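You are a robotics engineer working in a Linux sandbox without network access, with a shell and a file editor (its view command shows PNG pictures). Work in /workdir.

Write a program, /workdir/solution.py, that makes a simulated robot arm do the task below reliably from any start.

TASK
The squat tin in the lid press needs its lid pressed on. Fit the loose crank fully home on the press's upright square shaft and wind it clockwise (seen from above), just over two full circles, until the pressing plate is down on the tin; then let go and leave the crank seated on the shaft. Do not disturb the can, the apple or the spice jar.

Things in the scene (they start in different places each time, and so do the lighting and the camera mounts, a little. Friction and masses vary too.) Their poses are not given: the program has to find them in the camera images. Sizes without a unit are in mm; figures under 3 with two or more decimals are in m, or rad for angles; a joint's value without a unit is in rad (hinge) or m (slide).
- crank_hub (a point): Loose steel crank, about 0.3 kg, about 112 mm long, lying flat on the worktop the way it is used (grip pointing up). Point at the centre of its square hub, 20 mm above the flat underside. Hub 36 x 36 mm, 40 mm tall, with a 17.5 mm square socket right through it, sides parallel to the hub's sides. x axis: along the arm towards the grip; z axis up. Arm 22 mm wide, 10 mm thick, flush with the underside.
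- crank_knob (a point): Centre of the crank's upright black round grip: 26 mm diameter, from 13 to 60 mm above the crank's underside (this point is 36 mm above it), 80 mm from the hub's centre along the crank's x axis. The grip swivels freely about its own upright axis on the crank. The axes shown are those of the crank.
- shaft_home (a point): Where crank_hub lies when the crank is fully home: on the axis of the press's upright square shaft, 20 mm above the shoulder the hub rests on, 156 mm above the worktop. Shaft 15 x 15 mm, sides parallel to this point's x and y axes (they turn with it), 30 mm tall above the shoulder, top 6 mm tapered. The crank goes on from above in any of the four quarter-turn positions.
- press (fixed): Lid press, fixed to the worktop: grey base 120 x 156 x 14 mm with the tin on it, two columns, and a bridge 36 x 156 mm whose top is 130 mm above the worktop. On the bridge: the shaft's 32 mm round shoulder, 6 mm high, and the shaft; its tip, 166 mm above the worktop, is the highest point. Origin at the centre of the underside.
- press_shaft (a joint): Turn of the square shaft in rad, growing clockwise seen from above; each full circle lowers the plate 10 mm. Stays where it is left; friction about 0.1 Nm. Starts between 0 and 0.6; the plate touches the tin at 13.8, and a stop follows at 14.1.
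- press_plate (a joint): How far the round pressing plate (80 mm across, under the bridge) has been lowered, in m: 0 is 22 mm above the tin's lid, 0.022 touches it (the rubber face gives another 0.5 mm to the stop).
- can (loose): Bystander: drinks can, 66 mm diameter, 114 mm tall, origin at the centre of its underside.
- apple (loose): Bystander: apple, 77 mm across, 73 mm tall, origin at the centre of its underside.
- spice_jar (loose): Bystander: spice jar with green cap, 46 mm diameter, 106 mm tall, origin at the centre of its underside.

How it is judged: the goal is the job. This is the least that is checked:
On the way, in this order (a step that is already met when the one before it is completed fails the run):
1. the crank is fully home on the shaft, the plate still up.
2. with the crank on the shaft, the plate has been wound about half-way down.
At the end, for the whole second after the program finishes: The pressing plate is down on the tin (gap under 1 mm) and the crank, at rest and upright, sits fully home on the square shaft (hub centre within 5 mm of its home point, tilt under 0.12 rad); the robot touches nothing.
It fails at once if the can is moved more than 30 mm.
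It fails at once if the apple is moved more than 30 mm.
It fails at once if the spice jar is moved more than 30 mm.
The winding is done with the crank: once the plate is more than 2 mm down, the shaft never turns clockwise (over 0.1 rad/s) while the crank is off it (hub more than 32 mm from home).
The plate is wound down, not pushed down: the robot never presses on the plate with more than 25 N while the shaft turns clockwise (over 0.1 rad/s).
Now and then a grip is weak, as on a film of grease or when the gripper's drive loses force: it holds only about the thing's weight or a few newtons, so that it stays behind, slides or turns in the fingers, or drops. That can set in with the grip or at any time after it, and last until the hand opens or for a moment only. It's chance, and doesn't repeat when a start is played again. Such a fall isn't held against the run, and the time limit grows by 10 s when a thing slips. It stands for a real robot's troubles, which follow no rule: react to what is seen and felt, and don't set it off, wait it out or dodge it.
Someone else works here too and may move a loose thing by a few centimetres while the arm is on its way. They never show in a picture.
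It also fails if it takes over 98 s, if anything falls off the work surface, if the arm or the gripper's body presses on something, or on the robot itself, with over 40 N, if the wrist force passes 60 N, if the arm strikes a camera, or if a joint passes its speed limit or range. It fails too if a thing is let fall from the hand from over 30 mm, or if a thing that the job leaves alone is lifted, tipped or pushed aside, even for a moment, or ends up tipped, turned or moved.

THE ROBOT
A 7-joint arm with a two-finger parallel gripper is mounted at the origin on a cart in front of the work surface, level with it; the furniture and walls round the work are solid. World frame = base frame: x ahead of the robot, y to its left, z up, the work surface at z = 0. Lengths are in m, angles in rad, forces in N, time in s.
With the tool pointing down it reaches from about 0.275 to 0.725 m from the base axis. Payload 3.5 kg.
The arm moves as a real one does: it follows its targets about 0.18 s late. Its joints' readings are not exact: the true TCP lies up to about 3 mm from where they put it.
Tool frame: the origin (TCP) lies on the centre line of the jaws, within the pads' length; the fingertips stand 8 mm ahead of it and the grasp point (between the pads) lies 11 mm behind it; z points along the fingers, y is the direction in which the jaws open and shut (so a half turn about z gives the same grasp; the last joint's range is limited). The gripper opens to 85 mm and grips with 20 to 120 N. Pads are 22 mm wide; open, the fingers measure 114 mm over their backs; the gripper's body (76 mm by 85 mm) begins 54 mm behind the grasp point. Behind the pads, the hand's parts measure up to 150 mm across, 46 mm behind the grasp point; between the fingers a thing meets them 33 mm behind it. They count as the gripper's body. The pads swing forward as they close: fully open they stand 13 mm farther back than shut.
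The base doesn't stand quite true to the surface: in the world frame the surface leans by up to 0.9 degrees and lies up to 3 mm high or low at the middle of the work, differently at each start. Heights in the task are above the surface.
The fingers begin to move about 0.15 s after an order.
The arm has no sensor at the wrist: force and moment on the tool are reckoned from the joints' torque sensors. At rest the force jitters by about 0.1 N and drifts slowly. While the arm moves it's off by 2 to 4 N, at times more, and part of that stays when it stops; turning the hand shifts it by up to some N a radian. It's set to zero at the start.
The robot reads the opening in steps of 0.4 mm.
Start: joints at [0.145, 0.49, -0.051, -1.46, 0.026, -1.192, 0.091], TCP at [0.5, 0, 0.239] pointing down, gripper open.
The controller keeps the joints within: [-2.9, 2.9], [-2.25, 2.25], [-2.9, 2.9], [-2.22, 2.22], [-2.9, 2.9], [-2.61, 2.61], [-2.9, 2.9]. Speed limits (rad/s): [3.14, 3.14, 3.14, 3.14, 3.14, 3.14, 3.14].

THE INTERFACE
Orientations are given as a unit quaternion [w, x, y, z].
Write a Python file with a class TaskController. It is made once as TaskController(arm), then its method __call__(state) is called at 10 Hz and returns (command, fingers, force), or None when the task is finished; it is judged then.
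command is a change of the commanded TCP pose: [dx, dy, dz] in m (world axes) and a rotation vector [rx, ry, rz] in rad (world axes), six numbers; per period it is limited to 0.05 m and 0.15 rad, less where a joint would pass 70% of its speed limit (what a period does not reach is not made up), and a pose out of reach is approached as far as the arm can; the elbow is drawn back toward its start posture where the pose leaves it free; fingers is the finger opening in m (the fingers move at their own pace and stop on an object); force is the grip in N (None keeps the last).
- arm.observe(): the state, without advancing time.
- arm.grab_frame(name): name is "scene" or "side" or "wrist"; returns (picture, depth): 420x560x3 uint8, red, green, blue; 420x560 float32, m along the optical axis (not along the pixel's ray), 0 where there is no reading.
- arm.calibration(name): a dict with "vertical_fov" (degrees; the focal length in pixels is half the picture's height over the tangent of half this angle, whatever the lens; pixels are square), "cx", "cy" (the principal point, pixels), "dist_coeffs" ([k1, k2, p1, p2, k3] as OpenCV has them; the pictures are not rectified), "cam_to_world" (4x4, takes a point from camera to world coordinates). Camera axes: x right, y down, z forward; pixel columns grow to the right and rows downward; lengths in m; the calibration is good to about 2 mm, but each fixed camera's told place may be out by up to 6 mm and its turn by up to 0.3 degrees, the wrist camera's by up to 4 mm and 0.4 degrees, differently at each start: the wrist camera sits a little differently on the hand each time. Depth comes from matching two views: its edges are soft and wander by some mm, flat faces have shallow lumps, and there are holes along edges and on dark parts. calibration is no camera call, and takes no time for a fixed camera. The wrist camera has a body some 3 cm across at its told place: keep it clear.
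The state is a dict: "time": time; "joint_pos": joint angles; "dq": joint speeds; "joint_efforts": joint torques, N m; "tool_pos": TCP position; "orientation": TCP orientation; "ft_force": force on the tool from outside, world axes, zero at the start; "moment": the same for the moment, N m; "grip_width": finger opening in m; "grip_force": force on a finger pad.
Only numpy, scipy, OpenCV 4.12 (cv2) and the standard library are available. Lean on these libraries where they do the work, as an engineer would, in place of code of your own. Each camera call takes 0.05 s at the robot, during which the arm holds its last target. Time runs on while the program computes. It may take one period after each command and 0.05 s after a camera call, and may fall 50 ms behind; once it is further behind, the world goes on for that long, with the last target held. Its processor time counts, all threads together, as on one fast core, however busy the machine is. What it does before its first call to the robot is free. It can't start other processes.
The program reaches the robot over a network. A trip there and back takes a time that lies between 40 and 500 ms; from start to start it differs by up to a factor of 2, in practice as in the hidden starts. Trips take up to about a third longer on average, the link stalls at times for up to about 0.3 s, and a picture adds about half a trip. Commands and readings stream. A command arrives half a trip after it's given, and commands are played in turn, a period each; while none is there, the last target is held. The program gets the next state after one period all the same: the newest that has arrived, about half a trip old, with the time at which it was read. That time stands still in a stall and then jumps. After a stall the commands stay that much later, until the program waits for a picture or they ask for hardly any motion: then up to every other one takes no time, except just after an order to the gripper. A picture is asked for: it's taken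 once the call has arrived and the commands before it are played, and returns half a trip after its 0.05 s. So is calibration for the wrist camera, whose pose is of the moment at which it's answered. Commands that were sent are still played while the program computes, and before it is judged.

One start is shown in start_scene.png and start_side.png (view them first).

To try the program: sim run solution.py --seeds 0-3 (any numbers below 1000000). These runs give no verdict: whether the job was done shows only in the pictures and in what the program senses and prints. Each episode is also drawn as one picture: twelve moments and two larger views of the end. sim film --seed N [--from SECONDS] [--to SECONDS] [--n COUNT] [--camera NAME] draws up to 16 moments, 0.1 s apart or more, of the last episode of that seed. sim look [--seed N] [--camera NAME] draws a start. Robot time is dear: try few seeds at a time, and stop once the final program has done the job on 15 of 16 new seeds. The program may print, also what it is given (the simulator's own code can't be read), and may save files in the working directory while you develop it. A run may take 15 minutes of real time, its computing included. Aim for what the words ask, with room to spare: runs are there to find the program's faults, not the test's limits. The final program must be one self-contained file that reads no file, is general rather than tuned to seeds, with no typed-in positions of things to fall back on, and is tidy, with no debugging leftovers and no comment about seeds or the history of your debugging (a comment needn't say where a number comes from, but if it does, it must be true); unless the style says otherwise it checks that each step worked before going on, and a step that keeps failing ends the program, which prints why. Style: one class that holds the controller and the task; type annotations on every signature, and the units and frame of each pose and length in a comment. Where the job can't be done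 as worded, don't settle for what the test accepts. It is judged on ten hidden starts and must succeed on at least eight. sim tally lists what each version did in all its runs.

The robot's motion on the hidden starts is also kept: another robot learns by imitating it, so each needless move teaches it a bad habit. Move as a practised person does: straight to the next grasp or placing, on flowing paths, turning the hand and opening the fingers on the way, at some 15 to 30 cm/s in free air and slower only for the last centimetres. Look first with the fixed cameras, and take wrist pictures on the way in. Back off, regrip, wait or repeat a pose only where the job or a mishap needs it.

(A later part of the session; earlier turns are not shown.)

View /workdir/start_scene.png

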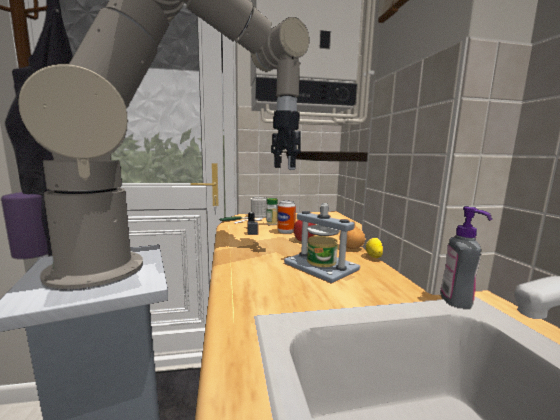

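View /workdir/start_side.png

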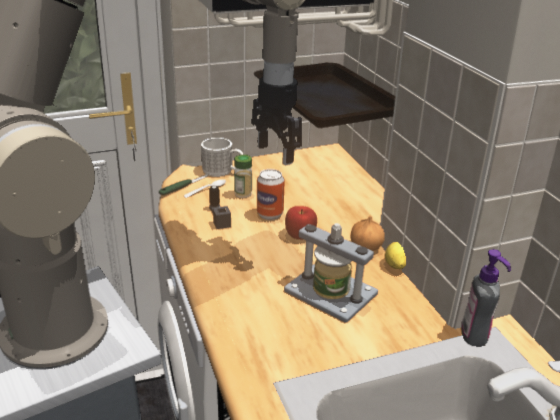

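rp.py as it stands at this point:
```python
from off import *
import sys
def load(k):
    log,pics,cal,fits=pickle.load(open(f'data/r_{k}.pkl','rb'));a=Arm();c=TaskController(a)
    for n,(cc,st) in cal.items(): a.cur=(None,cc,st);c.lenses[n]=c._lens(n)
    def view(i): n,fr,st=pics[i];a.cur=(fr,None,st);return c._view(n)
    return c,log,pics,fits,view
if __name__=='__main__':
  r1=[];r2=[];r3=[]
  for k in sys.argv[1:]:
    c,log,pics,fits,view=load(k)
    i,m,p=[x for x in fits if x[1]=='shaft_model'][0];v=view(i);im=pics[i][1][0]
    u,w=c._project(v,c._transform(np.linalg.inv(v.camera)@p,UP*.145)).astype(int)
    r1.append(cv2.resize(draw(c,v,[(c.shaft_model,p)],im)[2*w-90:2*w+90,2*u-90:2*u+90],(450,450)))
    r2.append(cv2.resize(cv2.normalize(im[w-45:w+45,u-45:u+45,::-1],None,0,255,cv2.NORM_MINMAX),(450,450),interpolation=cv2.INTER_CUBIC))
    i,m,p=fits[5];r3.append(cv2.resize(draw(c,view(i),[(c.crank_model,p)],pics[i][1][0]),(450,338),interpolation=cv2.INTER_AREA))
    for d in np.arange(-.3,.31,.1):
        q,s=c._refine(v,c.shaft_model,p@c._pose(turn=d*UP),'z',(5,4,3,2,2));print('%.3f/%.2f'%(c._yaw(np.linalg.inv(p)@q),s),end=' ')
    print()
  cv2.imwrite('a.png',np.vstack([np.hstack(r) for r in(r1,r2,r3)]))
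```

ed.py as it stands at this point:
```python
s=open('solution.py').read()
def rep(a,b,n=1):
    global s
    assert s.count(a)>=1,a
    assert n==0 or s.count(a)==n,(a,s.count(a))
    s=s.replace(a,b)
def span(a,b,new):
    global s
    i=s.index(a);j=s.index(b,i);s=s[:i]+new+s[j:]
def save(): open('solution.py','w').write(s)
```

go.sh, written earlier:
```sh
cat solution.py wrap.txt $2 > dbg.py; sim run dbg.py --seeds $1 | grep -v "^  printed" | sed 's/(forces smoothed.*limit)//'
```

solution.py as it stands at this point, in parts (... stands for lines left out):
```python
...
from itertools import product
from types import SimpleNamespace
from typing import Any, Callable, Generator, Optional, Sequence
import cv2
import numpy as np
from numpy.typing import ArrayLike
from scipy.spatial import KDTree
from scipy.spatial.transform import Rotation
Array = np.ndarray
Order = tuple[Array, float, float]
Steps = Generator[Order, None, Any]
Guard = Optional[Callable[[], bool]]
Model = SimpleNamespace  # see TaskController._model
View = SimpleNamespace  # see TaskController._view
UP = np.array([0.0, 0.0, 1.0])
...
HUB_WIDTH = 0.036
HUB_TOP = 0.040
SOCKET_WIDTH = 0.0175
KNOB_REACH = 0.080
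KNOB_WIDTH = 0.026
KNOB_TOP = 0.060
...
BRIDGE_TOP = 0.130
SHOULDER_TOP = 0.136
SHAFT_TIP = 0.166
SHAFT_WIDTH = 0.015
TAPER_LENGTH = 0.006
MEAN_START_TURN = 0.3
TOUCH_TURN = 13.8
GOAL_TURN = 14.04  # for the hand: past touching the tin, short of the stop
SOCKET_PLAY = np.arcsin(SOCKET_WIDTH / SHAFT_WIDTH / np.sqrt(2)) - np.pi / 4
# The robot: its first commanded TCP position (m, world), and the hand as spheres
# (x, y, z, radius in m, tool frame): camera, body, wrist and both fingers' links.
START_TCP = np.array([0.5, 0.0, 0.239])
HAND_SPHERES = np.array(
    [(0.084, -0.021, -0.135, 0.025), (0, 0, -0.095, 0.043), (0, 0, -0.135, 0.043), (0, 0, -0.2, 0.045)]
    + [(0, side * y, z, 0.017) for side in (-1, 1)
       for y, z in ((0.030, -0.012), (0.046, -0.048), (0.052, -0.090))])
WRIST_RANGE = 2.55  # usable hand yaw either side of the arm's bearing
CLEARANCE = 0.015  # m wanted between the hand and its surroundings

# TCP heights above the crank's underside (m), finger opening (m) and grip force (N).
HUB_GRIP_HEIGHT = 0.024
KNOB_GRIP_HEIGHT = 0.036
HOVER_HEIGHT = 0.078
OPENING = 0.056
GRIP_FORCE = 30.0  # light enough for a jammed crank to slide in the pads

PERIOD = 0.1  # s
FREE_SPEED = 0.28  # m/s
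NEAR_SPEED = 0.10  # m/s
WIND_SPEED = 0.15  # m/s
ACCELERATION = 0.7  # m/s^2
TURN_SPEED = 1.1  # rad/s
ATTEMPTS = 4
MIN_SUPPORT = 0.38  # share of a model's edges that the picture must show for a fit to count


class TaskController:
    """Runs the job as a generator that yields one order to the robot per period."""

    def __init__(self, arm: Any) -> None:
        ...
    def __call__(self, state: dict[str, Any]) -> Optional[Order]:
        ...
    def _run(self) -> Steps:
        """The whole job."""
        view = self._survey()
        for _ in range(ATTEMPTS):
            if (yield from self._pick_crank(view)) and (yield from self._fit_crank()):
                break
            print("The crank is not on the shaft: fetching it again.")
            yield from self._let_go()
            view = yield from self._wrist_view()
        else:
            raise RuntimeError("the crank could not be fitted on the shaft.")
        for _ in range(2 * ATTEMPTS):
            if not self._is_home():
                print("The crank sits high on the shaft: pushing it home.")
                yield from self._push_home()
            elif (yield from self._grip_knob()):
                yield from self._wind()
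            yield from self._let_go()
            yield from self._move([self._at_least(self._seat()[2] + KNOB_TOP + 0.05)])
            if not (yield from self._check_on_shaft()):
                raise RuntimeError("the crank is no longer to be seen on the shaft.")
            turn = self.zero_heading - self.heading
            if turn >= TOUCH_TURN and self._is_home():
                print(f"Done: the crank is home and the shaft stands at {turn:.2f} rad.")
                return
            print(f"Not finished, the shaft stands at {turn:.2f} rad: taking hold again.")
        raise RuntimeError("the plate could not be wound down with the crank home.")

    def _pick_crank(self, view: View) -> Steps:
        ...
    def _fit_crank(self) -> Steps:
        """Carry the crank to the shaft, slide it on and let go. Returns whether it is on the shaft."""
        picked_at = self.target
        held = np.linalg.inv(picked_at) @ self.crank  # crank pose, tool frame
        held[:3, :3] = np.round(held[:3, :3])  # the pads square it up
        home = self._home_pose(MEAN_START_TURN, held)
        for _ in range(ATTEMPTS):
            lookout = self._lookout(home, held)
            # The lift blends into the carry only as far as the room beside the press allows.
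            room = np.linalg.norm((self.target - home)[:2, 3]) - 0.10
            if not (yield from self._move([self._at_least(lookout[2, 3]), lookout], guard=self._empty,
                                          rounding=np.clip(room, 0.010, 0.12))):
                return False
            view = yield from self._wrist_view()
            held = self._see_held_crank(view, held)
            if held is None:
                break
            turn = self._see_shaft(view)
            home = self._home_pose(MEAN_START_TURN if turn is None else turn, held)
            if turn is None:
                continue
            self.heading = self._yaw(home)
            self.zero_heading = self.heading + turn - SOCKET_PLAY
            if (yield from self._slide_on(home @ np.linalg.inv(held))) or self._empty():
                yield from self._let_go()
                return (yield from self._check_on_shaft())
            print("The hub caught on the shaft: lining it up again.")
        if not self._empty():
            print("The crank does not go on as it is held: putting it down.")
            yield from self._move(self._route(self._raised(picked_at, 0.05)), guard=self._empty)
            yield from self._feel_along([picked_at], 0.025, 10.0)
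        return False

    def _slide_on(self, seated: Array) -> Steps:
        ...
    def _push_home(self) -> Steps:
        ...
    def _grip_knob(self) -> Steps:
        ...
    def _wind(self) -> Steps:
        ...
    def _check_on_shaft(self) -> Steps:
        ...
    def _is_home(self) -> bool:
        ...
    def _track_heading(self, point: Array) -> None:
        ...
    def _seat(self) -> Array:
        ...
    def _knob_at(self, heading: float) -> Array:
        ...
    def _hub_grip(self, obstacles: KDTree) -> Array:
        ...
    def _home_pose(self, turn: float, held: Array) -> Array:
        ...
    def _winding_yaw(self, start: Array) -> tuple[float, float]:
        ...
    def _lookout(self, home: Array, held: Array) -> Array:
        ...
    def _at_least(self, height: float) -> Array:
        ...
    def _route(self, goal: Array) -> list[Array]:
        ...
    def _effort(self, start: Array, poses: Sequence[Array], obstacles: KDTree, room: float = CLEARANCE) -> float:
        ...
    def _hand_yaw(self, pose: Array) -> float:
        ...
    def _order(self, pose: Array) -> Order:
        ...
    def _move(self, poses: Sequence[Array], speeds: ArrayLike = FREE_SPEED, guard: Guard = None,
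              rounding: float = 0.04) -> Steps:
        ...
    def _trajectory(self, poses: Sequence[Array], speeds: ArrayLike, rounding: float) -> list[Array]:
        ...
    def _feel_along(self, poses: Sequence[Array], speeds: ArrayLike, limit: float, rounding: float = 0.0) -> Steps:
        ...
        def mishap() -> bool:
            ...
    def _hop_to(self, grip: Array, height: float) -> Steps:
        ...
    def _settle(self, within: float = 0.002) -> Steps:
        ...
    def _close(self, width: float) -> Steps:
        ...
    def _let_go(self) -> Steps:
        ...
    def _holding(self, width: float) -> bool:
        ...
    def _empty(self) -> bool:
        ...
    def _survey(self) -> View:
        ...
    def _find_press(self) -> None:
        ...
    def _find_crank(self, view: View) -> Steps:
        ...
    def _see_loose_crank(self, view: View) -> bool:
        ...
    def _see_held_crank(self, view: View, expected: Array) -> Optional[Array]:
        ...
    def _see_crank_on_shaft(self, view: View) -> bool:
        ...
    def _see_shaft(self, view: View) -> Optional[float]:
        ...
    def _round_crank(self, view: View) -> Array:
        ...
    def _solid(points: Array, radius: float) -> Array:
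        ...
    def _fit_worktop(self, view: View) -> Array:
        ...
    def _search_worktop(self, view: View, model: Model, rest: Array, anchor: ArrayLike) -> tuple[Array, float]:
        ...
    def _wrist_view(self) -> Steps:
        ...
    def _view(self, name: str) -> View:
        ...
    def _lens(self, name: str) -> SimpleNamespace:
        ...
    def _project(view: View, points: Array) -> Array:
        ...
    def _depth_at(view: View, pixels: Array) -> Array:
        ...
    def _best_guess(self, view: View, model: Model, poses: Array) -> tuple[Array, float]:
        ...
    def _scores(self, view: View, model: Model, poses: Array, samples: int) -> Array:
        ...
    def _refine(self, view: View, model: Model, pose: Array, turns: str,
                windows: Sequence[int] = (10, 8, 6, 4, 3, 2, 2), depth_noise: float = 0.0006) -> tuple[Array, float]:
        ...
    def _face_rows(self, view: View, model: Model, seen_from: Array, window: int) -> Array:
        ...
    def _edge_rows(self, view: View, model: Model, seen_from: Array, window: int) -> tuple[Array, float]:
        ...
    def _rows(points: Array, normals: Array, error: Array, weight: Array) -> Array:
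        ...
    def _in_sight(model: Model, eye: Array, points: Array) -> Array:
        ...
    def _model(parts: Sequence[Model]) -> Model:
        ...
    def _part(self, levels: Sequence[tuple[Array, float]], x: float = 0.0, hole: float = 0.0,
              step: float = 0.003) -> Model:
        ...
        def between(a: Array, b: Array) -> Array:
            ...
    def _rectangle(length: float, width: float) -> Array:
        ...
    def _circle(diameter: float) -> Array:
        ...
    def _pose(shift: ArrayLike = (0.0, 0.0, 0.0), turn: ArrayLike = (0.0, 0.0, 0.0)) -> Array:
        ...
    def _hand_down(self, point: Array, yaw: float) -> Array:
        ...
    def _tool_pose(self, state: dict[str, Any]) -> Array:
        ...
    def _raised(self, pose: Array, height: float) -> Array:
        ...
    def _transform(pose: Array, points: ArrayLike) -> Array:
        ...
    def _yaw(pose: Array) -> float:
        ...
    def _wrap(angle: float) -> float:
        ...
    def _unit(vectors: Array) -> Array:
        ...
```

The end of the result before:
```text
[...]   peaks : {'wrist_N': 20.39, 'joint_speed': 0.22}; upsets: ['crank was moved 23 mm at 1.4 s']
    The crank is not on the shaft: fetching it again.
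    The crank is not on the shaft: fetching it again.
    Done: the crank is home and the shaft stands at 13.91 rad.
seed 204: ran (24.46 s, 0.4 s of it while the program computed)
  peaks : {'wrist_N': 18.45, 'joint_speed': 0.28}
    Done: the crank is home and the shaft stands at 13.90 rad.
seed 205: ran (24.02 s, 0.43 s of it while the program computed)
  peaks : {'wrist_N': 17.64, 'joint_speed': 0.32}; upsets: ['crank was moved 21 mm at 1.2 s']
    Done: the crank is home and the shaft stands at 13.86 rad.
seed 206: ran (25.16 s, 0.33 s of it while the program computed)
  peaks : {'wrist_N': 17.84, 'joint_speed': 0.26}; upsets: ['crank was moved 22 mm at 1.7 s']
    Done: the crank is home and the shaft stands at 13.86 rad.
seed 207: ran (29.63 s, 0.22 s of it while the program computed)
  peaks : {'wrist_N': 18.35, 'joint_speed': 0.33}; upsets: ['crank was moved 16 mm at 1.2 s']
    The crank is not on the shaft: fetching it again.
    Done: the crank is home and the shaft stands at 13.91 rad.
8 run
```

```bash
cd /workdir; bash go.sh 203,207 | grep -E "seed|loose|pick|key|fetch" | tee o.txt; cat > t5.py <<'E'
from rp import *
ims=[]
for k in [l.split()[1] for l in open('o.txt') if 'key' in l]:
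    c,log,pics,fits,view=load(k);c.worktop=c._fit_worktop(view(1))
    for i in range(1,5):
        v=view(i);p,s=c._search_worktop(v,c.crank_model,np.eye(4),[-.013,0,.04]);q,su=c._refine(v,c.crank_model,p,'z');print(k,i,f(p),s,f(q),su,c._best_guess(v,c.crank_model,q[None])[1])
        if i==2: ims.append(cv2.resize(draw(c,v,[(c.crank_model,q)],pics[i][1][0]),None,fx=.7,fy=.7))
cv2.imwrite('a.png',np.hstack(ims))
E
python3 t5.py
```

View /workdir/a.png

```text
seed 203: ran (24.62 s, 0.38 s of it while the program computed)
    0.4 loose True [469.6 123.   -1.9] [134.5   0.5  -0.1]
    2.3 loose True [459.4 141.5  -1.8] [134.4   0.5  -0.1]
    4.0 _pick_crank True peak 4 yaw 44 w 35.5
    key 137846
seed 207: ran (24.57 s, 0.42 s of it while the program computed)
    0.6 loose True [451.6 159.2   6.1] [129.4  -0.5   0.4]
    2.6 loose True [465.8 162.3   5. ] [129.3  -0.5   0.4]
    4.2 _pick_crank True peak 6 yaw 39 w 35.5
    key 151752
seed 203 drawn, picture: /workdir/pics/film_73_203.png
seed 207 drawn, picture: /workdir/pics/film_73_207.png
137846 1 [472.2 122.6  -1.5] [135.    0.5  -0.1] 0.6847289531708325 [469.6 123.   -1.9] [134.5   0.5  -0.1] 0.8028542399406433 0.6174306126820085
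137846 2 [460.  142.4  -1.7] [133.3   0.5  -0.1] 0.8734793991899021 [459.4 141.5  -1.8] [134.4   0.5  -0.1] 0.7634527087211609 0.8406929047222815
137846 3 [ 687.3 -294.8    2.2] [-15.5  -0.5  -0.2] 0.07909369963136516 [ 689.2 -298.8    6.5] [-15.   -0.5  -0.2] 0.05887341871857643 0.04335315186082763
137846 4 [ 687.  -197.     1.7] [-90.   -0.3   0.4] 0.18509052303622137 [ 688.1 -195.     3.2] [-89.1  -0.3   0.4] 0.04314389452338219 0.1883736934659694
151752 1 [452.5 157.7   6.5] [128.1  -0.5   0.4] 0.5450580006397807 [451.6 159.2   6.1] [129.4  -0.5   0.4] 0.9196285009384155 0.5073797872206376
151752 2 [466.5 163.9   6.4] [129.8  -0.5   0.4] 0.7855054837086227 [465.8 162.3   5. ] [129.3  -0.5   0.4] 0.8125510215759277 0.8613071921954215
151752 3 [ 685.  -189.     3.2] [-0.9  0.6  0.1] 0.12293944115649169 [ 685.  -187.3    3.1] [-10.3   0.6   0. ] 0.09499093890190125 0.11382524228959329
151752 4 [ 684.2 -183.3    3.2] [-22.5   0.6  -0.1] 0.04524613600581785 [ 688.  -183.1   -0. ] [-16.8   0.6  -0. ] 0.067787766456604 0.04305412300580509
```

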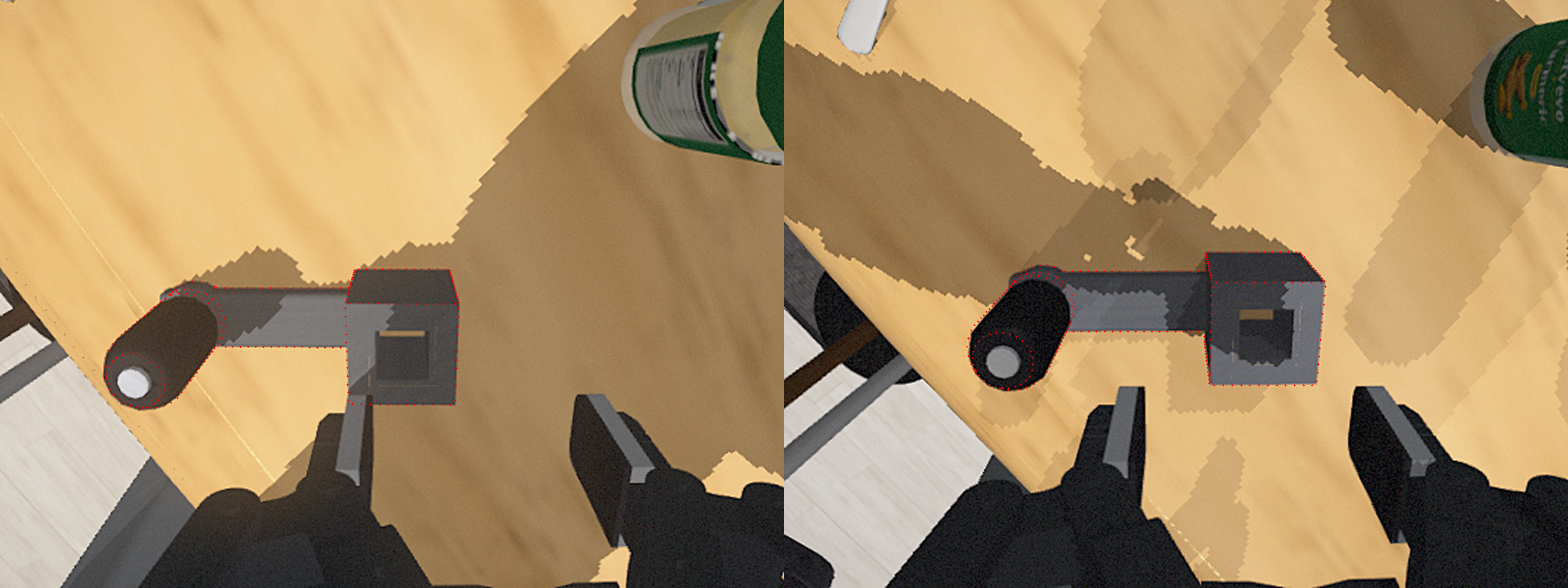

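```bash
cd /workdir; ls pics/*_203.png pics/*_207.png; python3 - <<'E'
import cv2,glob,numpy as np,os
cv2.imwrite('a.png',np.vstack([cv2.resize(cv2.imread(min(glob.glob(f'pics/film_*_{s}.png'),key=os.path.getmtime))[:450],None,fx=1.5,fy=1.5,interpolation=2) for s in (203,207)]))
E
sim tally | tail -4
```

View /workdir/a.png

```text
pics/film_71_203.png
pics/film_71_207.png
pics/film_73_203.png
pics/film_73_207.png
version 18, dbg.py: 1 runs, on seeds 26; peak wrist force 20 N, highest fall 0 mm, largest shift of a thing to be left alone 0 mm
version 19, dbg.py: 1 runs, on seeds 27; peak wrist force 16 N, highest fall 0 mm, largest shift of a thing to be left alone 0 mm
version 20, solution.py as it stands: 8 runs, on seeds 200-207; peak wrist force 20 N, highest fall 0 mm, largest shift of a thing to be left alone 0 mm
version 21, dbg.py: 2 runs, on seeds 203,207; peak wrist force 19 N, highest fall 0 mm, largest shift of a thing to be left alone 0 mm
```

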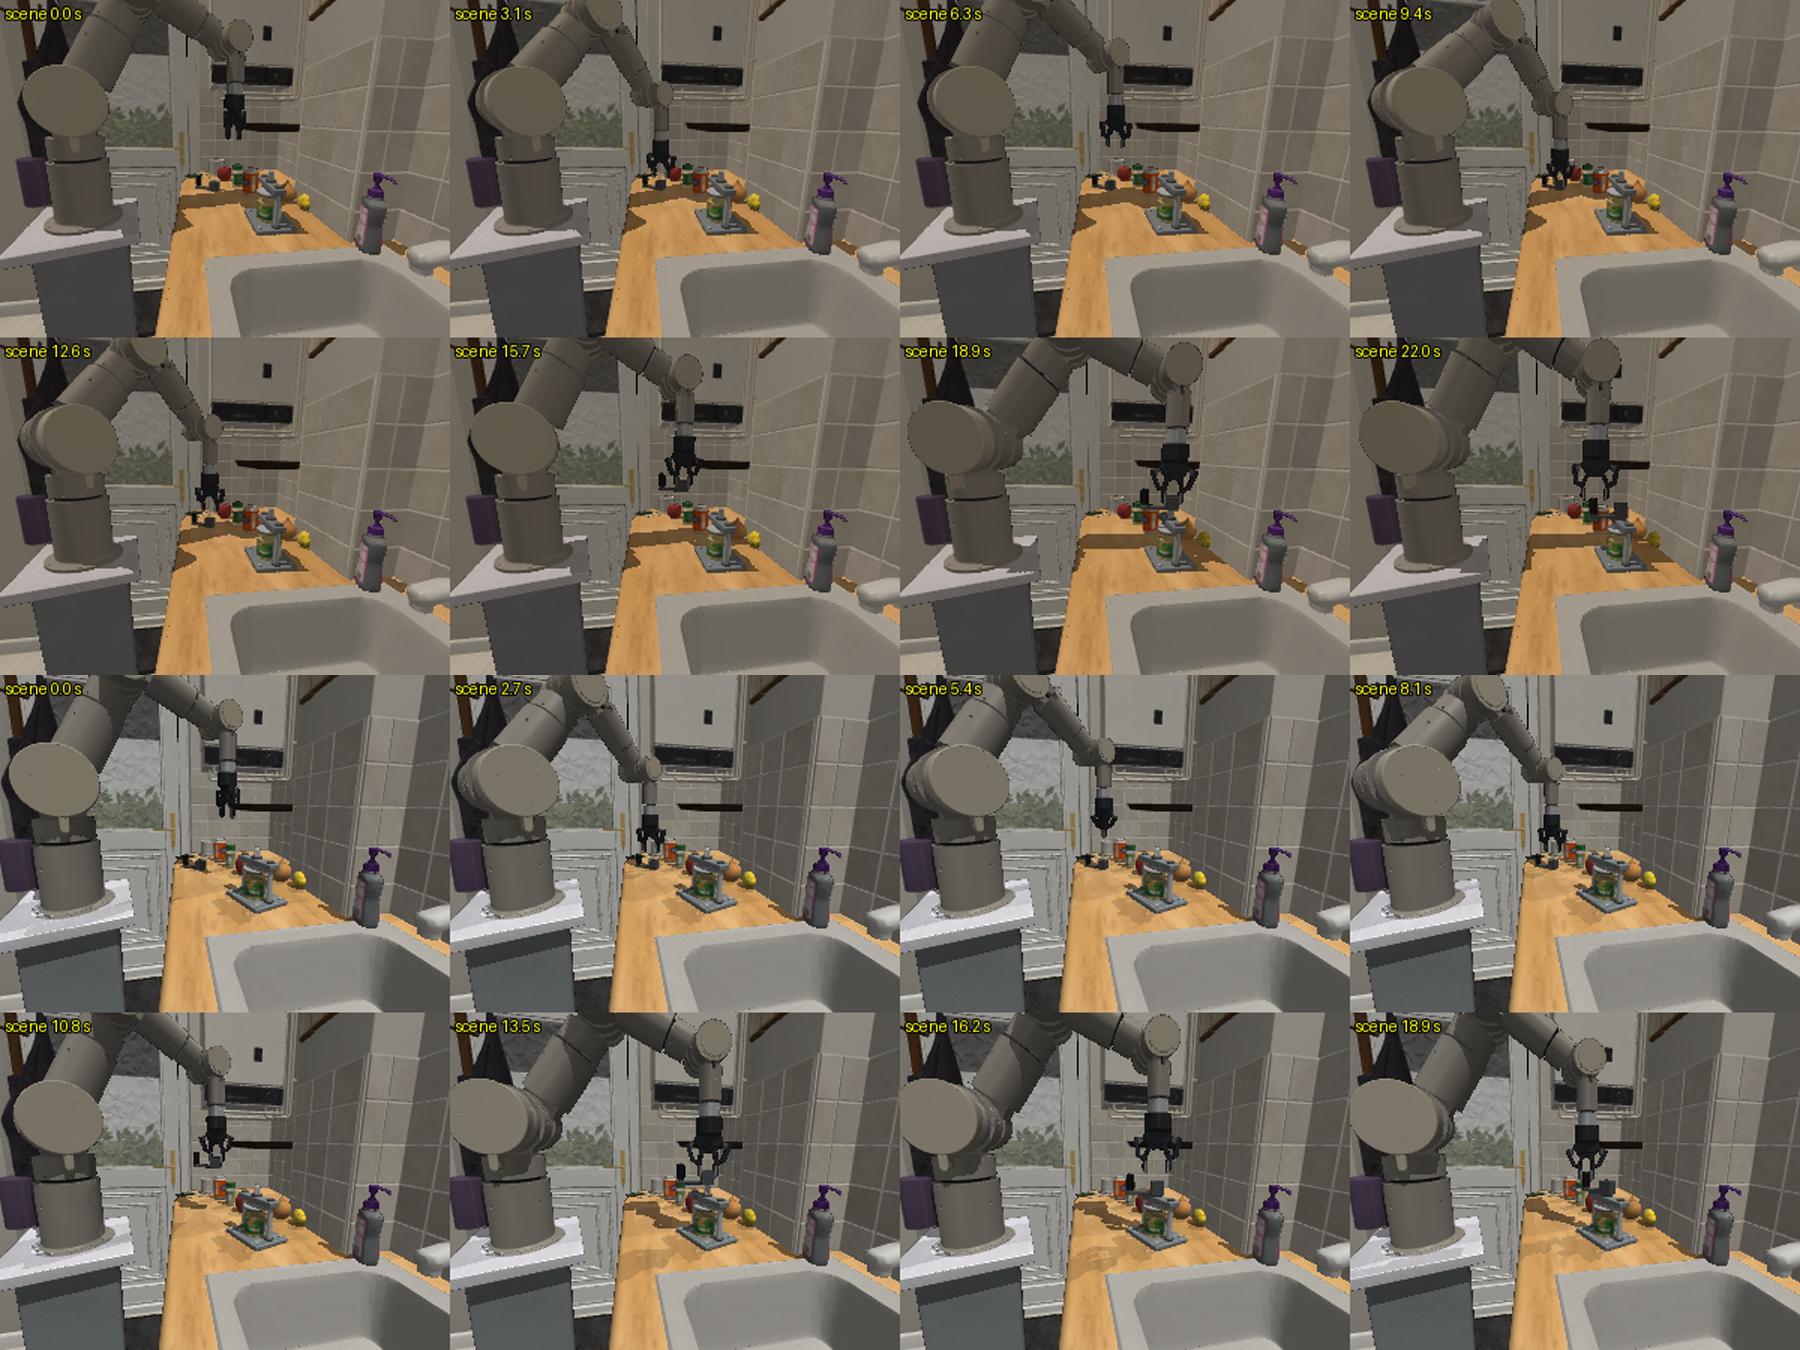

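```bash
cd /workdir; cat > p.py <<'E'
from ed import *
rep("ATTEMPTS = 4\n","ATTEMPTS = 6  # grips of the hub, and again of the knob\nTRIES_PER_GRIP = 3  # at sliding the hub on\n")
rep("range(2 * ATTEMPTS)","range(ATTEMPTS)")
rep("range(ATTEMPTS):\n            lookout","range(TRIES_PER_GRIP):\n            lookout")
rep("WRIST_RANGE = 2.55  # usable","WRIST_RANGE = 2.55  # rad of usable")
save()
E
python3 p.py; awk 'length>120{print FILENAME": "FNR}' solution.py; wc -l solution.py; sed -n 1,560p solution.py | cut -c1-125 | head -c 29500
```

```text
849 solution.py
"""Fit the loose crank on the lid press's shaft and wind the plate down on the tin.

Units are m, rad, s and N throughout. A pose is a 4x4 matrix. Poses and points are in the
world (robot base) frame unless a comment names one of these frames:
  tool    origin at the TCP, z along the fingers, y across the jaws, wrist camera on the +x side
  crank   origin at the centre of the hub's underside, x towards the knob, z up
  press   origin at the centre of its underside, x along the bridge, z up
  shaft   the press frame, turned with the shaft
A yaw or heading is the direction of a frame's x axis, anticlockwise seen from above.
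"""
from itertools import product
from types import SimpleNamespace
from typing import Any, Callable, Generator, Optional, Sequence

import cv2
import numpy as np
from numpy.typing import ArrayLike
from scipy.spatial import KDTree
from scipy.spatial.transform import Rotation

Array = np.ndarray
Order = tuple[Array, float, float]
Steps = Generator[Order, None, Any]
Guard = Optional[Callable[[], bool]]
Model = SimpleNamespace  # see TaskController._model
View = SimpleNamespace  # see TaskController._view

UP = np.array([0.0, 0.0, 1.0])

# The crank (m, crank frame).
HUB_WIDTH = 0.036
HUB_TOP = 0.040
SOCKET_WIDTH = 0.0175
KNOB_REACH = 0.080
KNOB_WIDTH = 0.026
KNOB_TOP = 0.060

# The press (m, press frame) and its shaft's clockwise turn (rad).
BRIDGE_TOP = 0.130
SHOULDER_TOP = 0.136
SHAFT_TIP = 0.166
SHAFT_WIDTH = 0.015
TAPER_LENGTH = 0.006
MEAN_START_TURN = 0.3
TOUCH_TURN = 13.8
GOAL_TURN = 14.04  # for the hand: past touching the tin, short of the stop
SOCKET_PLAY = np.arcsin(SOCKET_WIDTH / SHAFT_WIDTH / np.sqrt(2)) - np.pi / 4

# The robot: its first commanded TCP position (m, world), and the hand as spheres
# (x, y, z, radius in m, tool frame): camera, body, wrist and both fingers' links.
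START_TCP = np.array([0.5, 0.0, 0.239])
HAND_SPHERES = np.array(
    [(0.084, -0.021, -0.135, 0.025), (0, 0, -0.095, 0.043), (0, 0, -0.135, 0.043), (0, 0, -0.2, 0.045)]
    + [(0, side * y, z, 0.017) for side in (-1, 1)
       for y, z in ((0.030, -0.012), (0.046, -0.048), (0.052, -0.090))])
WRIST_RANGE = 2.55  # rad of usable hand yaw either side of the arm's bearing
CLEARANCE = 0.015  # m wanted between the hand and its surroundings

# TCP heights above the crank's underside (m), finger opening (m) and grip force (N).
HUB_GRIP_HEIGHT = 0.024
KNOB_GRIP_HEIGHT = 0.036
HOVER_HEIGHT = 0.078
OPENING = 0.056
GRIP_FORCE = 30.0  # light enough for a jammed crank to slide in the pads

PERIOD = 0.1  # s
FREE_SPEED = 0.28  # m/s
NEAR_SPEED = 0.10  # m/s
WIND_SPEED = 0.15  # m/s
ACCELERATION = 0.7  # m/s^2
TURN_SPEED = 1.1  # rad/s
ATTEMPTS = 6  # grips of the hub, and again of the knob
TRIES_PER_GRIP = 3  # at sliding the hub on
MIN_SUPPORT = 0.38  # share of a model's edges that the picture must show for a fit to count


class TaskController:
    """Runs the job as a generator that yields one order to the robot per period."""

    def __init__(self, arm: Any) -> None:
        self.arm = arm
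        self.state: dict[str, Any] = {}
        self.target = self._hand_down(START_TCP, 0.0)  # commanded TCP pose, world
        self.fingers = OPENING  # m

        # Each part is a stack of outlines and their heights (m, crank, press or shaft frame).
        box, disc = self._rectangle, self._circle
        hub, square = box(HUB_WIDTH, HUB_WIDTH), box(SHAFT_WIDTH, SHAFT_WIDTH)
        self.crank_model = self._model([
            self._part([(hub, 0.0), (hub, HUB_TOP)], hole=SOCKET_WIDTH),
            self._part([(box(0.060, 0.018), 0.0), (box(0.060, 0.022), 0.002),
                        (box(0.060, 0.022), 0.008), (box(0.060, 0.018), 0.010)], x=0.046),
            self._part([(disc(KNOB_WIDTH), 0.0), (disc(KNOB_WIDTH), 0.010)], x=KNOB_REACH),
            self._part([(disc(KNOB_WIDTH), 0.015), (disc(KNOB_WIDTH), 0.053), (disc(0.018), KNOB_TOP)],
                       x=KNOB_REACH)])
        shoulder = self._part([(disc(0.032), BRIDGE_TOP), (disc(0.032), SHOULDER_TOP)])
        bridge = self._part([(box(0.152, 0.032), 0.118), (box(0.156, 0.036), 0.120),
                             (box(0.156, 0.036), 0.128), (box(0.152, 0.032), BRIDGE_TOP)])
        base = self._part([(box(0.156, 0.120), 0.0), (box(0.156, 0.120), 0.014)], hole=0.08, step=0.006)
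        self.bridge_model = self._model([shoulder, bridge])
        self.press_model = self._model([shoulder, bridge, base])
        self.shaft_model = self._model([shoulder, self._part(
            [(square, SHOULDER_TOP), (square, SHAFT_TIP - TAPER_LENGTH), (box(0.0095, 0.0095), SHAFT_TIP)],
            step=0.0015)])

        self.lenses: dict[str, SimpleNamespace] = {}
        self.worktop = np.eye(4)  # a frame on the worktop with z along its normal, world
        self.press = np.eye(4)  # press pose, world
        self.crank: Optional[Array] = None  # crank pose as last seen, world
        self.surroundings = KDTree(np.empty((0, 3)))  # points on whatever stands round the press, world
        self.heading = 0.0  # the seated crank's heading, counted on through full circles
        self.zero_heading = 0.0  # that heading with the play taken up and the shaft's turn at 0
        self.job = self._run()

    def __call__(self, state: dict[str, Any]) -> Optional[Order]:
        self.state = state
        try:
            return next(self.job, None)
        except RuntimeError as reason:
            print(f"Stopped: {reason}")
            return None

    # ------------------------------------------------------------------ the task

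    def _run(self) -> Steps:
        """The whole job."""
        view = self._survey()
        for _ in range(ATTEMPTS):
            if (yield from self._pick_crank(view)) and (yield from self._fit_crank()):
                break
            print("The crank is not on the shaft: fetching it again.")
            yield from self._let_go()
            view = yield from self._wrist_view()
        else:
            raise RuntimeError("the crank could not be fitted on the shaft.")
        for _ in range(ATTEMPTS):
            if not self._is_home():
                print("The crank sits high on the shaft: pushing it home.")
                yield from self._push_home()
            elif (yield from self._grip_knob()):
                yield from self._wind()
            yield from self._let_go()
            yield from self._move([self._at_least(self._seat()[2] + KNOB_TOP + 0.05)])
            if not (yield from self._check_on_shaft()):
                raise RuntimeError("the crank is no longer to be seen on the shaft.")
            turn = self.zero_heading - self.heading
            if turn >= TOUCH_TURN and self._is_home():
                print(f"Done: the crank is home and the shaft stands at {turn:.2f} rad.")
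                return
            print(f"Not finished, the shaft stands at {turn:.2f} rad: taking hold again.")
        raise RuntimeError("the plate could not be wound down with the crank home.")

    def _pick_crank(self, view: View) -> Steps:
        """Find the crank, look again from just above it in case it was moved, and grip its hub.

        Returns whether the hub is held.
        """
        obstacles = self._round_crank((yield from self._find_crank(view)))
        hover = self._raised(self._hub_grip(KDTree(obstacles)), HOVER_HEIGHT - HUB_GRIP_HEIGHT)
        yield from self._move(self._route(hover))
        view = yield from self._wrist_view()
        if not self._see_loose_crank(view):
            return False
        grip = self._hub_grip(KDTree(np.vstack([obstacles, self._round_crank(view)])))
        above = self._raised(grip, HOVER_HEIGHT - HUB_GRIP_HEIGHT - 0.005)
        return ((yield from self._feel_along([above, grip], NEAR_SPEED, 20.0, 0.010))
                and (yield from self._close(HUB_WIDTH)))

    def _fit_crank(self) -> Steps:
        """Carry the crank to the shaft, slide it on and let go. Returns whether it is on the shaft."""
        picked_at = self.target
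        held = np.linalg.inv(picked_at) @ self.crank  # crank pose, tool frame
        held[:3, :3] = np.round(held[:3, :3])  # the pads square it up
        home = self._home_pose(MEAN_START_TURN, held)
        for _ in range(TRIES_PER_GRIP):
            lookout = self._lookout(home, held)
            # The lift blends into the carry only as far as the room beside the press allows.
            room = np.linalg.norm((self.target - home)[:2, 3]) - 0.10
            if not (yield from self._move([self._at_least(lookout[2, 3]), lookout], guard=self._empty,
                                          rounding=np.clip(room, 0.010, 0.12))):
                return False
            view = yield from self._wrist_view()
            held = self._see_held_crank(view, held)
            if held is None:
                break
            turn = self._see_shaft(view)
            home = self._home_pose(MEAN_START_TURN if turn is None else turn, held)
            if turn is None:
                continue
            self.heading = self._yaw(home)
            self.zero_heading = self.heading + turn - SOCKET_PLAY
            if (yield from self._slide_on(home @ np.linalg.inv(held))) or self._empty():
                yield from self._let_go()
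                return (yield from self._check_on_shaft())
            print("The hub caught on the shaft: lining it up again.")
        if not self._empty():
            print("The crank does not go on as it is held: putting it down.")
            yield from self._move(self._route(self._raised(picked_at, 0.05)), guard=self._empty)
            yield from self._feel_along([picked_at], 0.025, 10.0)
        return False

    def _slide_on(self, seated: Array) -> Steps:
        """Lower the hand to the TCP pose `seated` (world), slowly over the taper. Returns False if it jams."""
        tip = SHAFT_TIP - SHOULDER_TOP  # m above the seat, as are the heights below
        heights = (tip + 0.010, tip - 0.002, tip - TAPER_LENGTH - 0.006, -0.0005)
        path = [self._raised(seated, height) for height in heights]
        if (yield from self._feel_along(path, (NEAR_SPEED, 0.04, 0.016, 0.03), 14.0, 0.007)):
            yield from self._settle()
        return self.state["tool_pos"][2] - seated[2, 3] < 0.010

    def _push_home(self) -> Steps:
        """Take the hub of a crank that sits high on the shaft and lead it down to the shoulder."""
        grip = self._hub_grip(self.surroundings)
        if (yield from self._hop_to(grip, HOVER_HEIGHT - HUB_GRIP_HEIGHT)) and (yield from self._close(HUB_WIDTH)):
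            seated = self._hand_down(self._seat() + (HUB_GRIP_HEIGHT - 0.001) * UP, self._yaw(grip))
            yield from self._feel_along([seated], 0.016, 20.0)
            yield from self._settle()

    def _grip_knob(self) -> Steps:
        """Grip the seated crank's knob with the hand turned so that it can go right round.

        Returns whether the knob is held.
        """
        knob = self._transform(self.crank, [KNOB_REACH, 0.0, KNOB_GRIP_HEIGHT])
        yaw, _ = self._winding_yaw(self.target)
        return ((yield from self._hop_to(self._hand_down(knob, yaw), HOVER_HEIGHT - KNOB_GRIP_HEIGHT))
                and (yield from self._close(KNOB_WIDTH)))

    def _wind(self) -> Steps:
        """Lead the knob clockwise to the goal, giving way to steady forces; stop if it slips or jams."""
        start = self.heading
        goal = self.zero_heading - GOAL_TURN
        rest_force = self.state["ft_force"].copy()
        give = -0.001 * UP  # m, world: shift of the circle's centre, a little low to keep the hub down
        offset = self.target[:3, 3] - self._knob_at(start) - give  # m, world: the loose crank droops
        heading, speed = start, 0.0
        while heading > goal:
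            load = self.state["ft_force"] - rest_force
            if not self._holding(KNOB_WIDTH) or np.linalg.norm(load) > 30.0:
                break
            self._track_heading(self.state["tool_pos"])
            give += 2e-5 * (load - np.clip(load, -4.0, [4.0, 4.0, 10.0]))
            braking = np.sqrt(0.4 * ACCELERATION * (heading - goal) * KNOB_REACH)
            speed = min(speed + 0.4 * ACCELERATION * PERIOD, WIND_SPEED, braking)
            heading = max(heading - speed * PERIOD / KNOB_REACH, goal)
            pose = self.target.copy()
            pose[:3, 3] = self._knob_at(heading) + give + offset * np.exp(3.0 * (heading - start))
            yield self._order(pose)
        yield from self._settle()
        self._track_heading(self.state["tool_pos"])

    def _check_on_shaft(self) -> Steps:
        """Look for the crank on the shaft, from overhead if need be. Returns whether it is there."""
        if self._see_crank_on_shaft((yield from self._wrist_view())):
            return True
        overhead = self._hand_down(self._seat() + 0.13 * UP, self._yaw(self.target))
        yield from self._move([self._at_least(overhead[2, 3]), overhead])
        return self._see_crank_on_shaft((yield from self._wrist_view()))

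    def _is_home(self) -> bool:
        """Whether the crank, last seen on the shaft, rests on the shoulder (it may droop in its play)."""
        return self.crank[2, 3] - self._seat()[2] < 0.0035

    def _track_heading(self, point: Array) -> None:
        """Count the crank's heading on to the direction from the shaft to `point` (world)."""
        dx, dy, _ = point - self._seat()
        self.heading += self._wrap(np.arctan2(dy, dx) - self.heading)

    # ------------------------------------------------------------------ choosing poses (all world)

    def _seat(self) -> Array:
        """The centre of the shoulder's top."""
        return self._transform(self.press, SHOULDER_TOP * UP)

    def _knob_at(self, heading: float) -> Array:
        """The TCP position that holds the knob of the level, seated crank at `heading`."""
        local = [KNOB_REACH * np.cos(heading), KNOB_REACH * np.sin(heading), KNOB_GRIP_HEIGHT]
        return self._seat() + self.worktop[:3, :3] @ local

    def _hub_grip(self, obstacles: KDTree) -> Array:
        """The TCP pose for the hub. The jaws close along the arm, so its weight cannot twist it."""
        point = self._transform(self.crank, HUB_GRIP_HEIGHT * UP)
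        grips = [self._hand_down(point, self._yaw(self.crank) + turn) for turn in (-np.pi / 2, np.pi / 2)]
        return min(grips, key=lambda grip: self._effort(self.target, [grip], obstacles, 0.004))

    def _home_pose(self, turn: float, held: Array) -> Array:
        """The handiest of the crank's four seated poses; `held` is its pose in the tool frame."""
        homes = [self.press @ self._pose(SHOULDER_TOP * UP, (k * np.pi / 2 - turn) * UP) for k in range(4)]
        efforts = [self._effort(self.target, [hand], self.surroundings) + 1.5 * self._winding_yaw(hand)[1]
                   for hand in homes @ np.linalg.inv(held)]
        return homes[np.argmin(efforts)]

    def _winding_yaw(self, start: Array) -> tuple[float, float]:
        """The hand's yaw for winding that takes least effort from the TCP pose `start`, and that effort."""
        circle = np.array([self._knob_at(heading) for heading in np.arange(0.0, 2 * np.pi, np.pi / 8)])
        yaws = self._yaw(start) + np.arange(-np.pi, np.pi, np.pi / 12)
        efforts = [self._effort(start, self._hand_down(circle, yaw), self.surroundings) for yaw in yaws]
        return yaws[np.argmin(efforts)], min(efforts)

    def _lookout(self, home: Array, held: Array) -> Array:
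        """The TCP pose just short of the shaft from which the camera sees it past the held hub."""
        above = self._raised(home @ np.linalg.inv(held), SHAFT_TIP - SHOULDER_TOP + 0.022)
        return above @ self._pose([-0.030, 0.0, 0.0])

    def _at_least(self, height: float) -> Array:
        """The commanded TCP pose, lifted to `height` (m) if it is lower."""
        return self._raised(self.target, max(height - self.target[2, 3], 0.0))

    def _route(self, goal: Array) -> list[Array]:
        """TCP poses that come down on `goal` from above, passing over the press if it is in the way."""
        line = np.linspace(self.target[:2, 3], goal[:2, 3], 20)
        if np.linalg.norm(line - self._seat()[:2], axis=1).min() < 0.13:
            top = self._at_least(self.press[2, 3] + SHAFT_TIP + 0.06)
            return [top, self._raised(goal, top[2, 3] - goal[2, 3]), goal]
        top = self._at_least(goal[2, 3])
        return [top, self._raised(goal, min(top[2, 3] - goal[2, 3], 0.06)), goal]

    def _effort(self, start: Array, poses: Sequence[Array], obstacles: KDTree, room: float = CLEARANCE) -> float:
        """The hand's turn (rad) from TCP pose `start` to `poses`, which share a yaw.

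        Penalties are added for under `room` (m) from `obstacles` and for nearing the last joint's limit.
        """
        centres = np.array([self._transform(pose, HAND_SPHERES[:, :3]) for pose in poses])
        gap = (obstacles.query(centres, distance_upper_bound=0.08)[0] - HAND_SPHERES[:, 3]).min()
        twist = max(abs(self._hand_yaw(pose) - np.arctan2(pose[1, 3], pose[0, 3])) for pose in poses)
        turn = abs(self._hand_yaw(poses[0]) - self._hand_yaw(start))
        return turn + 500.0 * max(room - gap, 0.0) + 100.0 * (twist > WRIST_RANGE)

    def _hand_yaw(self, pose: Array) -> float:
        """The yaw of a TCP pose as the last joint reaches it: within half a circle of the arm's bearing."""
        bearing = np.arctan2(pose[1, 3], pose[0, 3])
        return bearing + self._wrap(self._yaw(pose) - bearing)

    # ------------------------------------------------------------------ moving

    def _order(self, pose: Array) -> Order:
        """The order that takes the commanded TCP pose to `pose` (world)."""
        turn = Rotation.from_matrix(pose[:3, :3] @ self.target[:3, :3].T).as_rotvec()
        command = np.concatenate([pose[:3, 3] - self.target[:3, 3], turn])
        self.target = pose
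        return command, self.fingers, GRIP_FORCE

    def _move(self, poses: Sequence[Array], speeds: ArrayLike = FREE_SPEED, guard: Guard = None,
              rounding: float = 0.04) -> Steps:
        """Flow through TCP poses (world) at each leg's speed (m/s), cutting corners by `rounding` (m).

        Returns False if `guard` fired and the move was broken off.
        """
        for pose in self._trajectory([self.target, *poses], speeds, rounding):
            if guard is not None and guard():
                return False
            yield self._order(pose)
        return True

    def _trajectory(self, poses: Sequence[Array], speeds: ArrayLike, rounding: float) -> list[Array]:
        """One TCP pose (world) per period along the rounded path through `poses`."""
        # A knot is position, yaw (unwrapped within the last joint's range) and tilt (tool frame).
        knots = []
        for pose in poses:
            yaw = self._hand_yaw(pose)
            tilt = Rotation.from_matrix(self._hand_down(UP, yaw)[:3, :3].T @ pose[:3, :3]).as_rotvec()
            knots.append(np.r_[pose[:3, 3], yaw, tilt])
        legs = np.diff(knots, axis=0)
        speeds = np.broadcast_to(speeds, len(legs))
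        cuts = np.minimum(rounding / (np.linalg.norm(legs[:, :3], axis=1) + 1e-9), 0.5)[:, None] * legs
        u = np.linspace(0.0, 1.0, 31)[1:, None]
        path, limits = [knots[0][None]], [[0.0]]
        for i, corner in enumerate(knots[1:]):
            last = i == len(legs) - 1
            entry = corner if last else corner - cuts[i]
            path.append((1 - u) * path[-1][-1] + u * entry)
            limits.append(np.full(len(u), speeds[i]))
            if not last:
                path.append((1 - u) ** 2 * entry + 2 * u * (1 - u) * corner + u ** 2 * (corner + cuts[i + 1]))
                limits.append(np.where(u[:, 0] < 0.5, speeds[i], speeds[i + 1]))
        path, limits = np.vstack(path), np.concatenate(limits)

        steps = np.diff(path, axis=0)
        lengths = np.maximum(np.linalg.norm(steps[:, :3], axis=1),
                             np.linalg.norm(steps[:, 3:], axis=1) * limits[1:] / TURN_SPEED)
        limits[-1] = 0.0
        along = 2 * ACCELERATION * np.r_[0.0, np.cumsum(lengths)]
        pace = np.sqrt((limits ** 2 + np.abs(along[:, None] - along)).min(axis=1))
        times = np.r_[0.0, np.cumsum(2 * lengths / (pace[1:] + pace[:-1] + 1e-9))]
        ticks = np.linspace(0.0, times[-1], int(np.ceil(times[-1] / PERIOD)) + 1)[1:]
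        samples = np.column_stack([np.interp(ticks, times, column) for column in path.T])
        return [self._hand_down(s[:3], s[3]) @ self._pose(turn=s[4:]) for s in samples]

    def _feel_along(self, poses: Sequence[Array], speeds: ArrayLike, limit: float, rounding: float = 0.0) -> Steps:
        """Like _move, but gives way and returns False on a force of `limit` (N) or on losing what it holds."""
        rest_force = self.state["ft_force"].copy()

        def mishap() -> bool:
            return self._empty() or np.linalg.norm(self.state["ft_force"] - rest_force) > limit

        if (yield from self._move(poses, speeds, mishap, rounding)):
            return True
        lead = self.target[:3, 3] - self.state["tool_pos"]  # m, world
        yield self._order(self._pose(-np.clip(lead, -0.025, 0.025)) @ self.target)
        return False

    def _hop_to(self, grip: Array, height: float) -> Steps:
        """Arc over the seated crank to the TCP pose `grip` (world), coming down from `height` (m) above it."""
        above = self._raised(grip, height + 0.004)
        return (yield from self._feel_along([self._at_least(above[2, 3]), above, grip],
                                            (FREE_SPEED, FREE_SPEED, NEAR_SPEED), 20.0, 0.018))

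    def _settle(self, within: float = 0.002) -> Steps:
        """Let the lagging arm come `within` (m) of its target, or as near as it gets."""
        for _ in range(9):
            error = np.linalg.inv(self.target) @ self._tool_pose(self.state)  # tool frame
            distance = max(np.linalg.norm(error[:3, 3]), 0.1 * abs(self._yaw(error)))
            if distance < within or (distance < 0.006 and np.abs(self.state["dq"]).max() < 0.02):
                return
            yield self._order(self.target)

    def _close(self, width: float) -> Steps:
        """Shut the fingers as the arm arrives. Returns whether they bear on something `width` (m) thick."""
        yield from self._settle(0.010)
        self.fingers = 0.0
        for _ in range(15):
            yield self._order(self.target)
            if self._empty() or (self._holding(width) and self.state["grip_force"] > 0.5 * GRIP_FORCE):
                break
        return self._holding(width)

    def _let_go(self) -> Steps:
        """Open the fingers and wait until they are clear."""
        self.fingers = OPENING
        for _ in range(25):
            if self.state["grip_width"] > HUB_WIDTH + 0.004 and self.state["grip_force"] < 0.5 * GRIP_FORCE:
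                return
            yield self._order(self.target)
        raise RuntimeError("the fingers do not open.")

    def _holding(self, width: float) -> bool:
        """Whether the fingers have stopped on something about `width` (m) thick."""
        return abs(self.state["grip_width"] - width) < 0.006

    def _empty(self) -> bool:
        """Whether the fingers have shut on nothing."""
        return self.state["grip_width"] < 0.018

    # ------------------------------------------------------------------ finding things

    def _survey(self) -> View:
        """Find the press, then level it on the worktop as the first wrist view shows it. Returns that view."""
        self._find_press()
        view = self._view("wrist")
        worktop = self._fit_worktop(view)
        self.press = worktop @ np.linalg.inv(self.worktop) @ self.press
        self.worktop = worktop
        return view

    def _find_press(self) -> None:
        """Place the press roughly, and note what stands round it, with a fixed camera."""
        for name in ("side", "scene"):
            view = self._view(name)
            self.worktop = self._fit_worktop(view)
            self.press, score = self._search_worktop(view, self.press_model, np.eye(4), [0.035, 0.0, BRIDGE_TOP])
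            if score > 0.4:
                local = self._transform(np.linalg.inv(self.press), view.points)  # press frame
                distance = np.hypot(local[:, 0], local[:, 1])
                hand = np.linalg.norm(view.points[:, :2] - START_TCP[:2], axis=1) < 0.12
                arm = hand | (np.abs(view.points[:, 1]) < 0.12) & (view.points[:, 0] < START_TCP[0])
                near = (distance > 0.1) & (distance < 0.3) & (local[:, 2] > 0.1) & (local[:, 2] < 0.45)
                self.surroundings = KDTree(self._solid(view.points[near & ~arm], 0.012))
                return
        raise RuntimeError("the press is not to be seen.")

    def _find_crank(self, view: View) -> Steps:
        """Place the loose crank from `view`, or else from overhead. Returns the view that showed it."""
        if self._see_loose_crank(view):
            return view
        for vantage in (START_TCP + 0.06 * UP, self._seat() + 0.16 * UP):
            yield from self._move([self._at_least(SHAFT_TIP + 0.04), self._hand_down(vantage, 0.0)])
            view = yield from self._wrist_view()
            if self._see_loose_crank(view):
                return view
        raise RuntimeError("the crank is not to be seen lying grip up on the worktop.")

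    def _see_loose_crank(self, view: View) -> bool:
        """Update the crank's pose if `view` shows it on the worktop."""
        pose, score = self._search_worktop(view, self.crank_model, np.eye(4), [-0.013, 0.0, HUB_TOP])
        if score < 0.33:
            return False
        pose, support = self._refine(view, self.crank_model, pose, "z")
        if support < MIN_SUPPORT:
            return False
        self.crank = pose
        return True

    def _see_held_crank(self, view: View, expected: Array) -> Optional[Array]:
        """The crank's pose in the tool frame, searched round the `expected` one; None if it is gone."""
        slides = np.arange(-0.012, 0.0121, 0.003)
        shifts = np.array(list(product(slides, (-0.003, 0.0, 0.003), slides + 0.006, np.arange(-0.4, 0.41, 0.1))))
        guesses = view.tool @ self._pose(shifts[:, :3], shifts[:, 3:] * [0.0, 1.0, 0.0]) @ expected
        pose, _ = self._best_guess(view, self.crank_model, guesses)
        pose, support = self._refine(view, self.crank_model, pose, "xy")
        if support < MIN_SUPPORT:
            return None
        # The jaws centre the hub, so whatever offset shows across them is the camera mount's error.
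        held = np.linalg.inv(view.tool) @ pose
        correction = self._pose([0.0, -self._transform(held, HUB_GRIP_HEIGHT * UP)[1], 0.0])  # tool frame
        view.lens.mount = correction @ view.lens.mount
        view.camera = view.tool @ view.lens.mount
        return correction @ held

    def _see_crank_on_shaft(self, view: View) -> bool:
        """Update the crank's pose if `view` shows it on the shaft, at whatever height."""
        grid = np.array(list(product(np.arange(0.001, 0.032, 0.005), np.arange(0.0, 2 * np.pi, 0.04), (0.0, 0.08))))
        guesses = (self.press @ self._pose((SHOULDER_TOP + grid[:, :1]) * UP, grid[:, 1:2] * UP)
                   @ self._pose(turn=grid[:, 2:] * [0.0, 1.0, 0.0]))
        pose, _ = self._best_guess(view, self.crank_model, guesses)
        pose, support = self._refine(view, self.crank_model, pose, "xyz")
        if support < MIN_SUPPORT or np.linalg.norm(pose[:2, 3] - self._seat()[:2]) > 0.010:
            return False
        self.crank = pose
        self._track_heading(self._seat() + pose[:3, 0])
        # The bridge's height is read from the same picture, so that the camera's error cancels.
        self.press[2, 3] = self._refine(view, self.bridge_model, self.press, "", (6, 4, 2))[0][2, 3]
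        return True

    def _see_shaft(self, view: View) -> Optional[float]:
        """Update the press's pose from close by. Returns the shaft's turn (rad), or None if it is hidden."""
        span = np.arange(-0.040, 0.0401, 0.004)
        grid = np.array(list(product(span, span, (-0.004, 0.0, 0.004), np.arange(-0.15, 0.151, 0.05))))
        guesses = self.press @ self._pose(grid[:, :3], grid[:, 3:] * UP)
        pose, score = self._best_guess(view, self.bridge_model, guesses)
        if score < 0.25:
            raise RuntimeError("the press is not where the fixed camera showed it.")
        self.press, _ = self._refine(view, self.bridge_model, pose, "z")
        slides = self._pose(np.arange(-0.020, 0.0201, 0.001)[:, None] * [1.0, 0.0, 0.0])
        pose, _ = self._best_guess(view, self.shaft_model, self.press @ slides)
        fits = [self._refine(view, self.shaft_model, pose @ self._pose(turn=-turn * UP), "z",
                             (5, 5, 4, 4, 3, 3, 2, 2), depth_noise=0.003) for turn in (0.0, 0.2, 0.4, 0.6)]
        shaft, support = max(fits, key=lambda fit: fit[1])
        if support < MIN_SUPPORT:
            return None
        self.press[:3, 3] = shaft[:3, 3]
        return -self._yaw(np.linalg.inv(self.press) @ shaft)

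    def _round_crank(self, view: View) -> Array:
        """Points (world) on the things that stand near the crank."""
        local = self._transform(np.linalg.inv(self.crank), view.points)  # crank frame
        height = self._transform(np.linalg.inv(self.worktop), view.points)[:, 2]
        near = (height > KNOB_TOP + 0.006) & (height < SHAFT_
```

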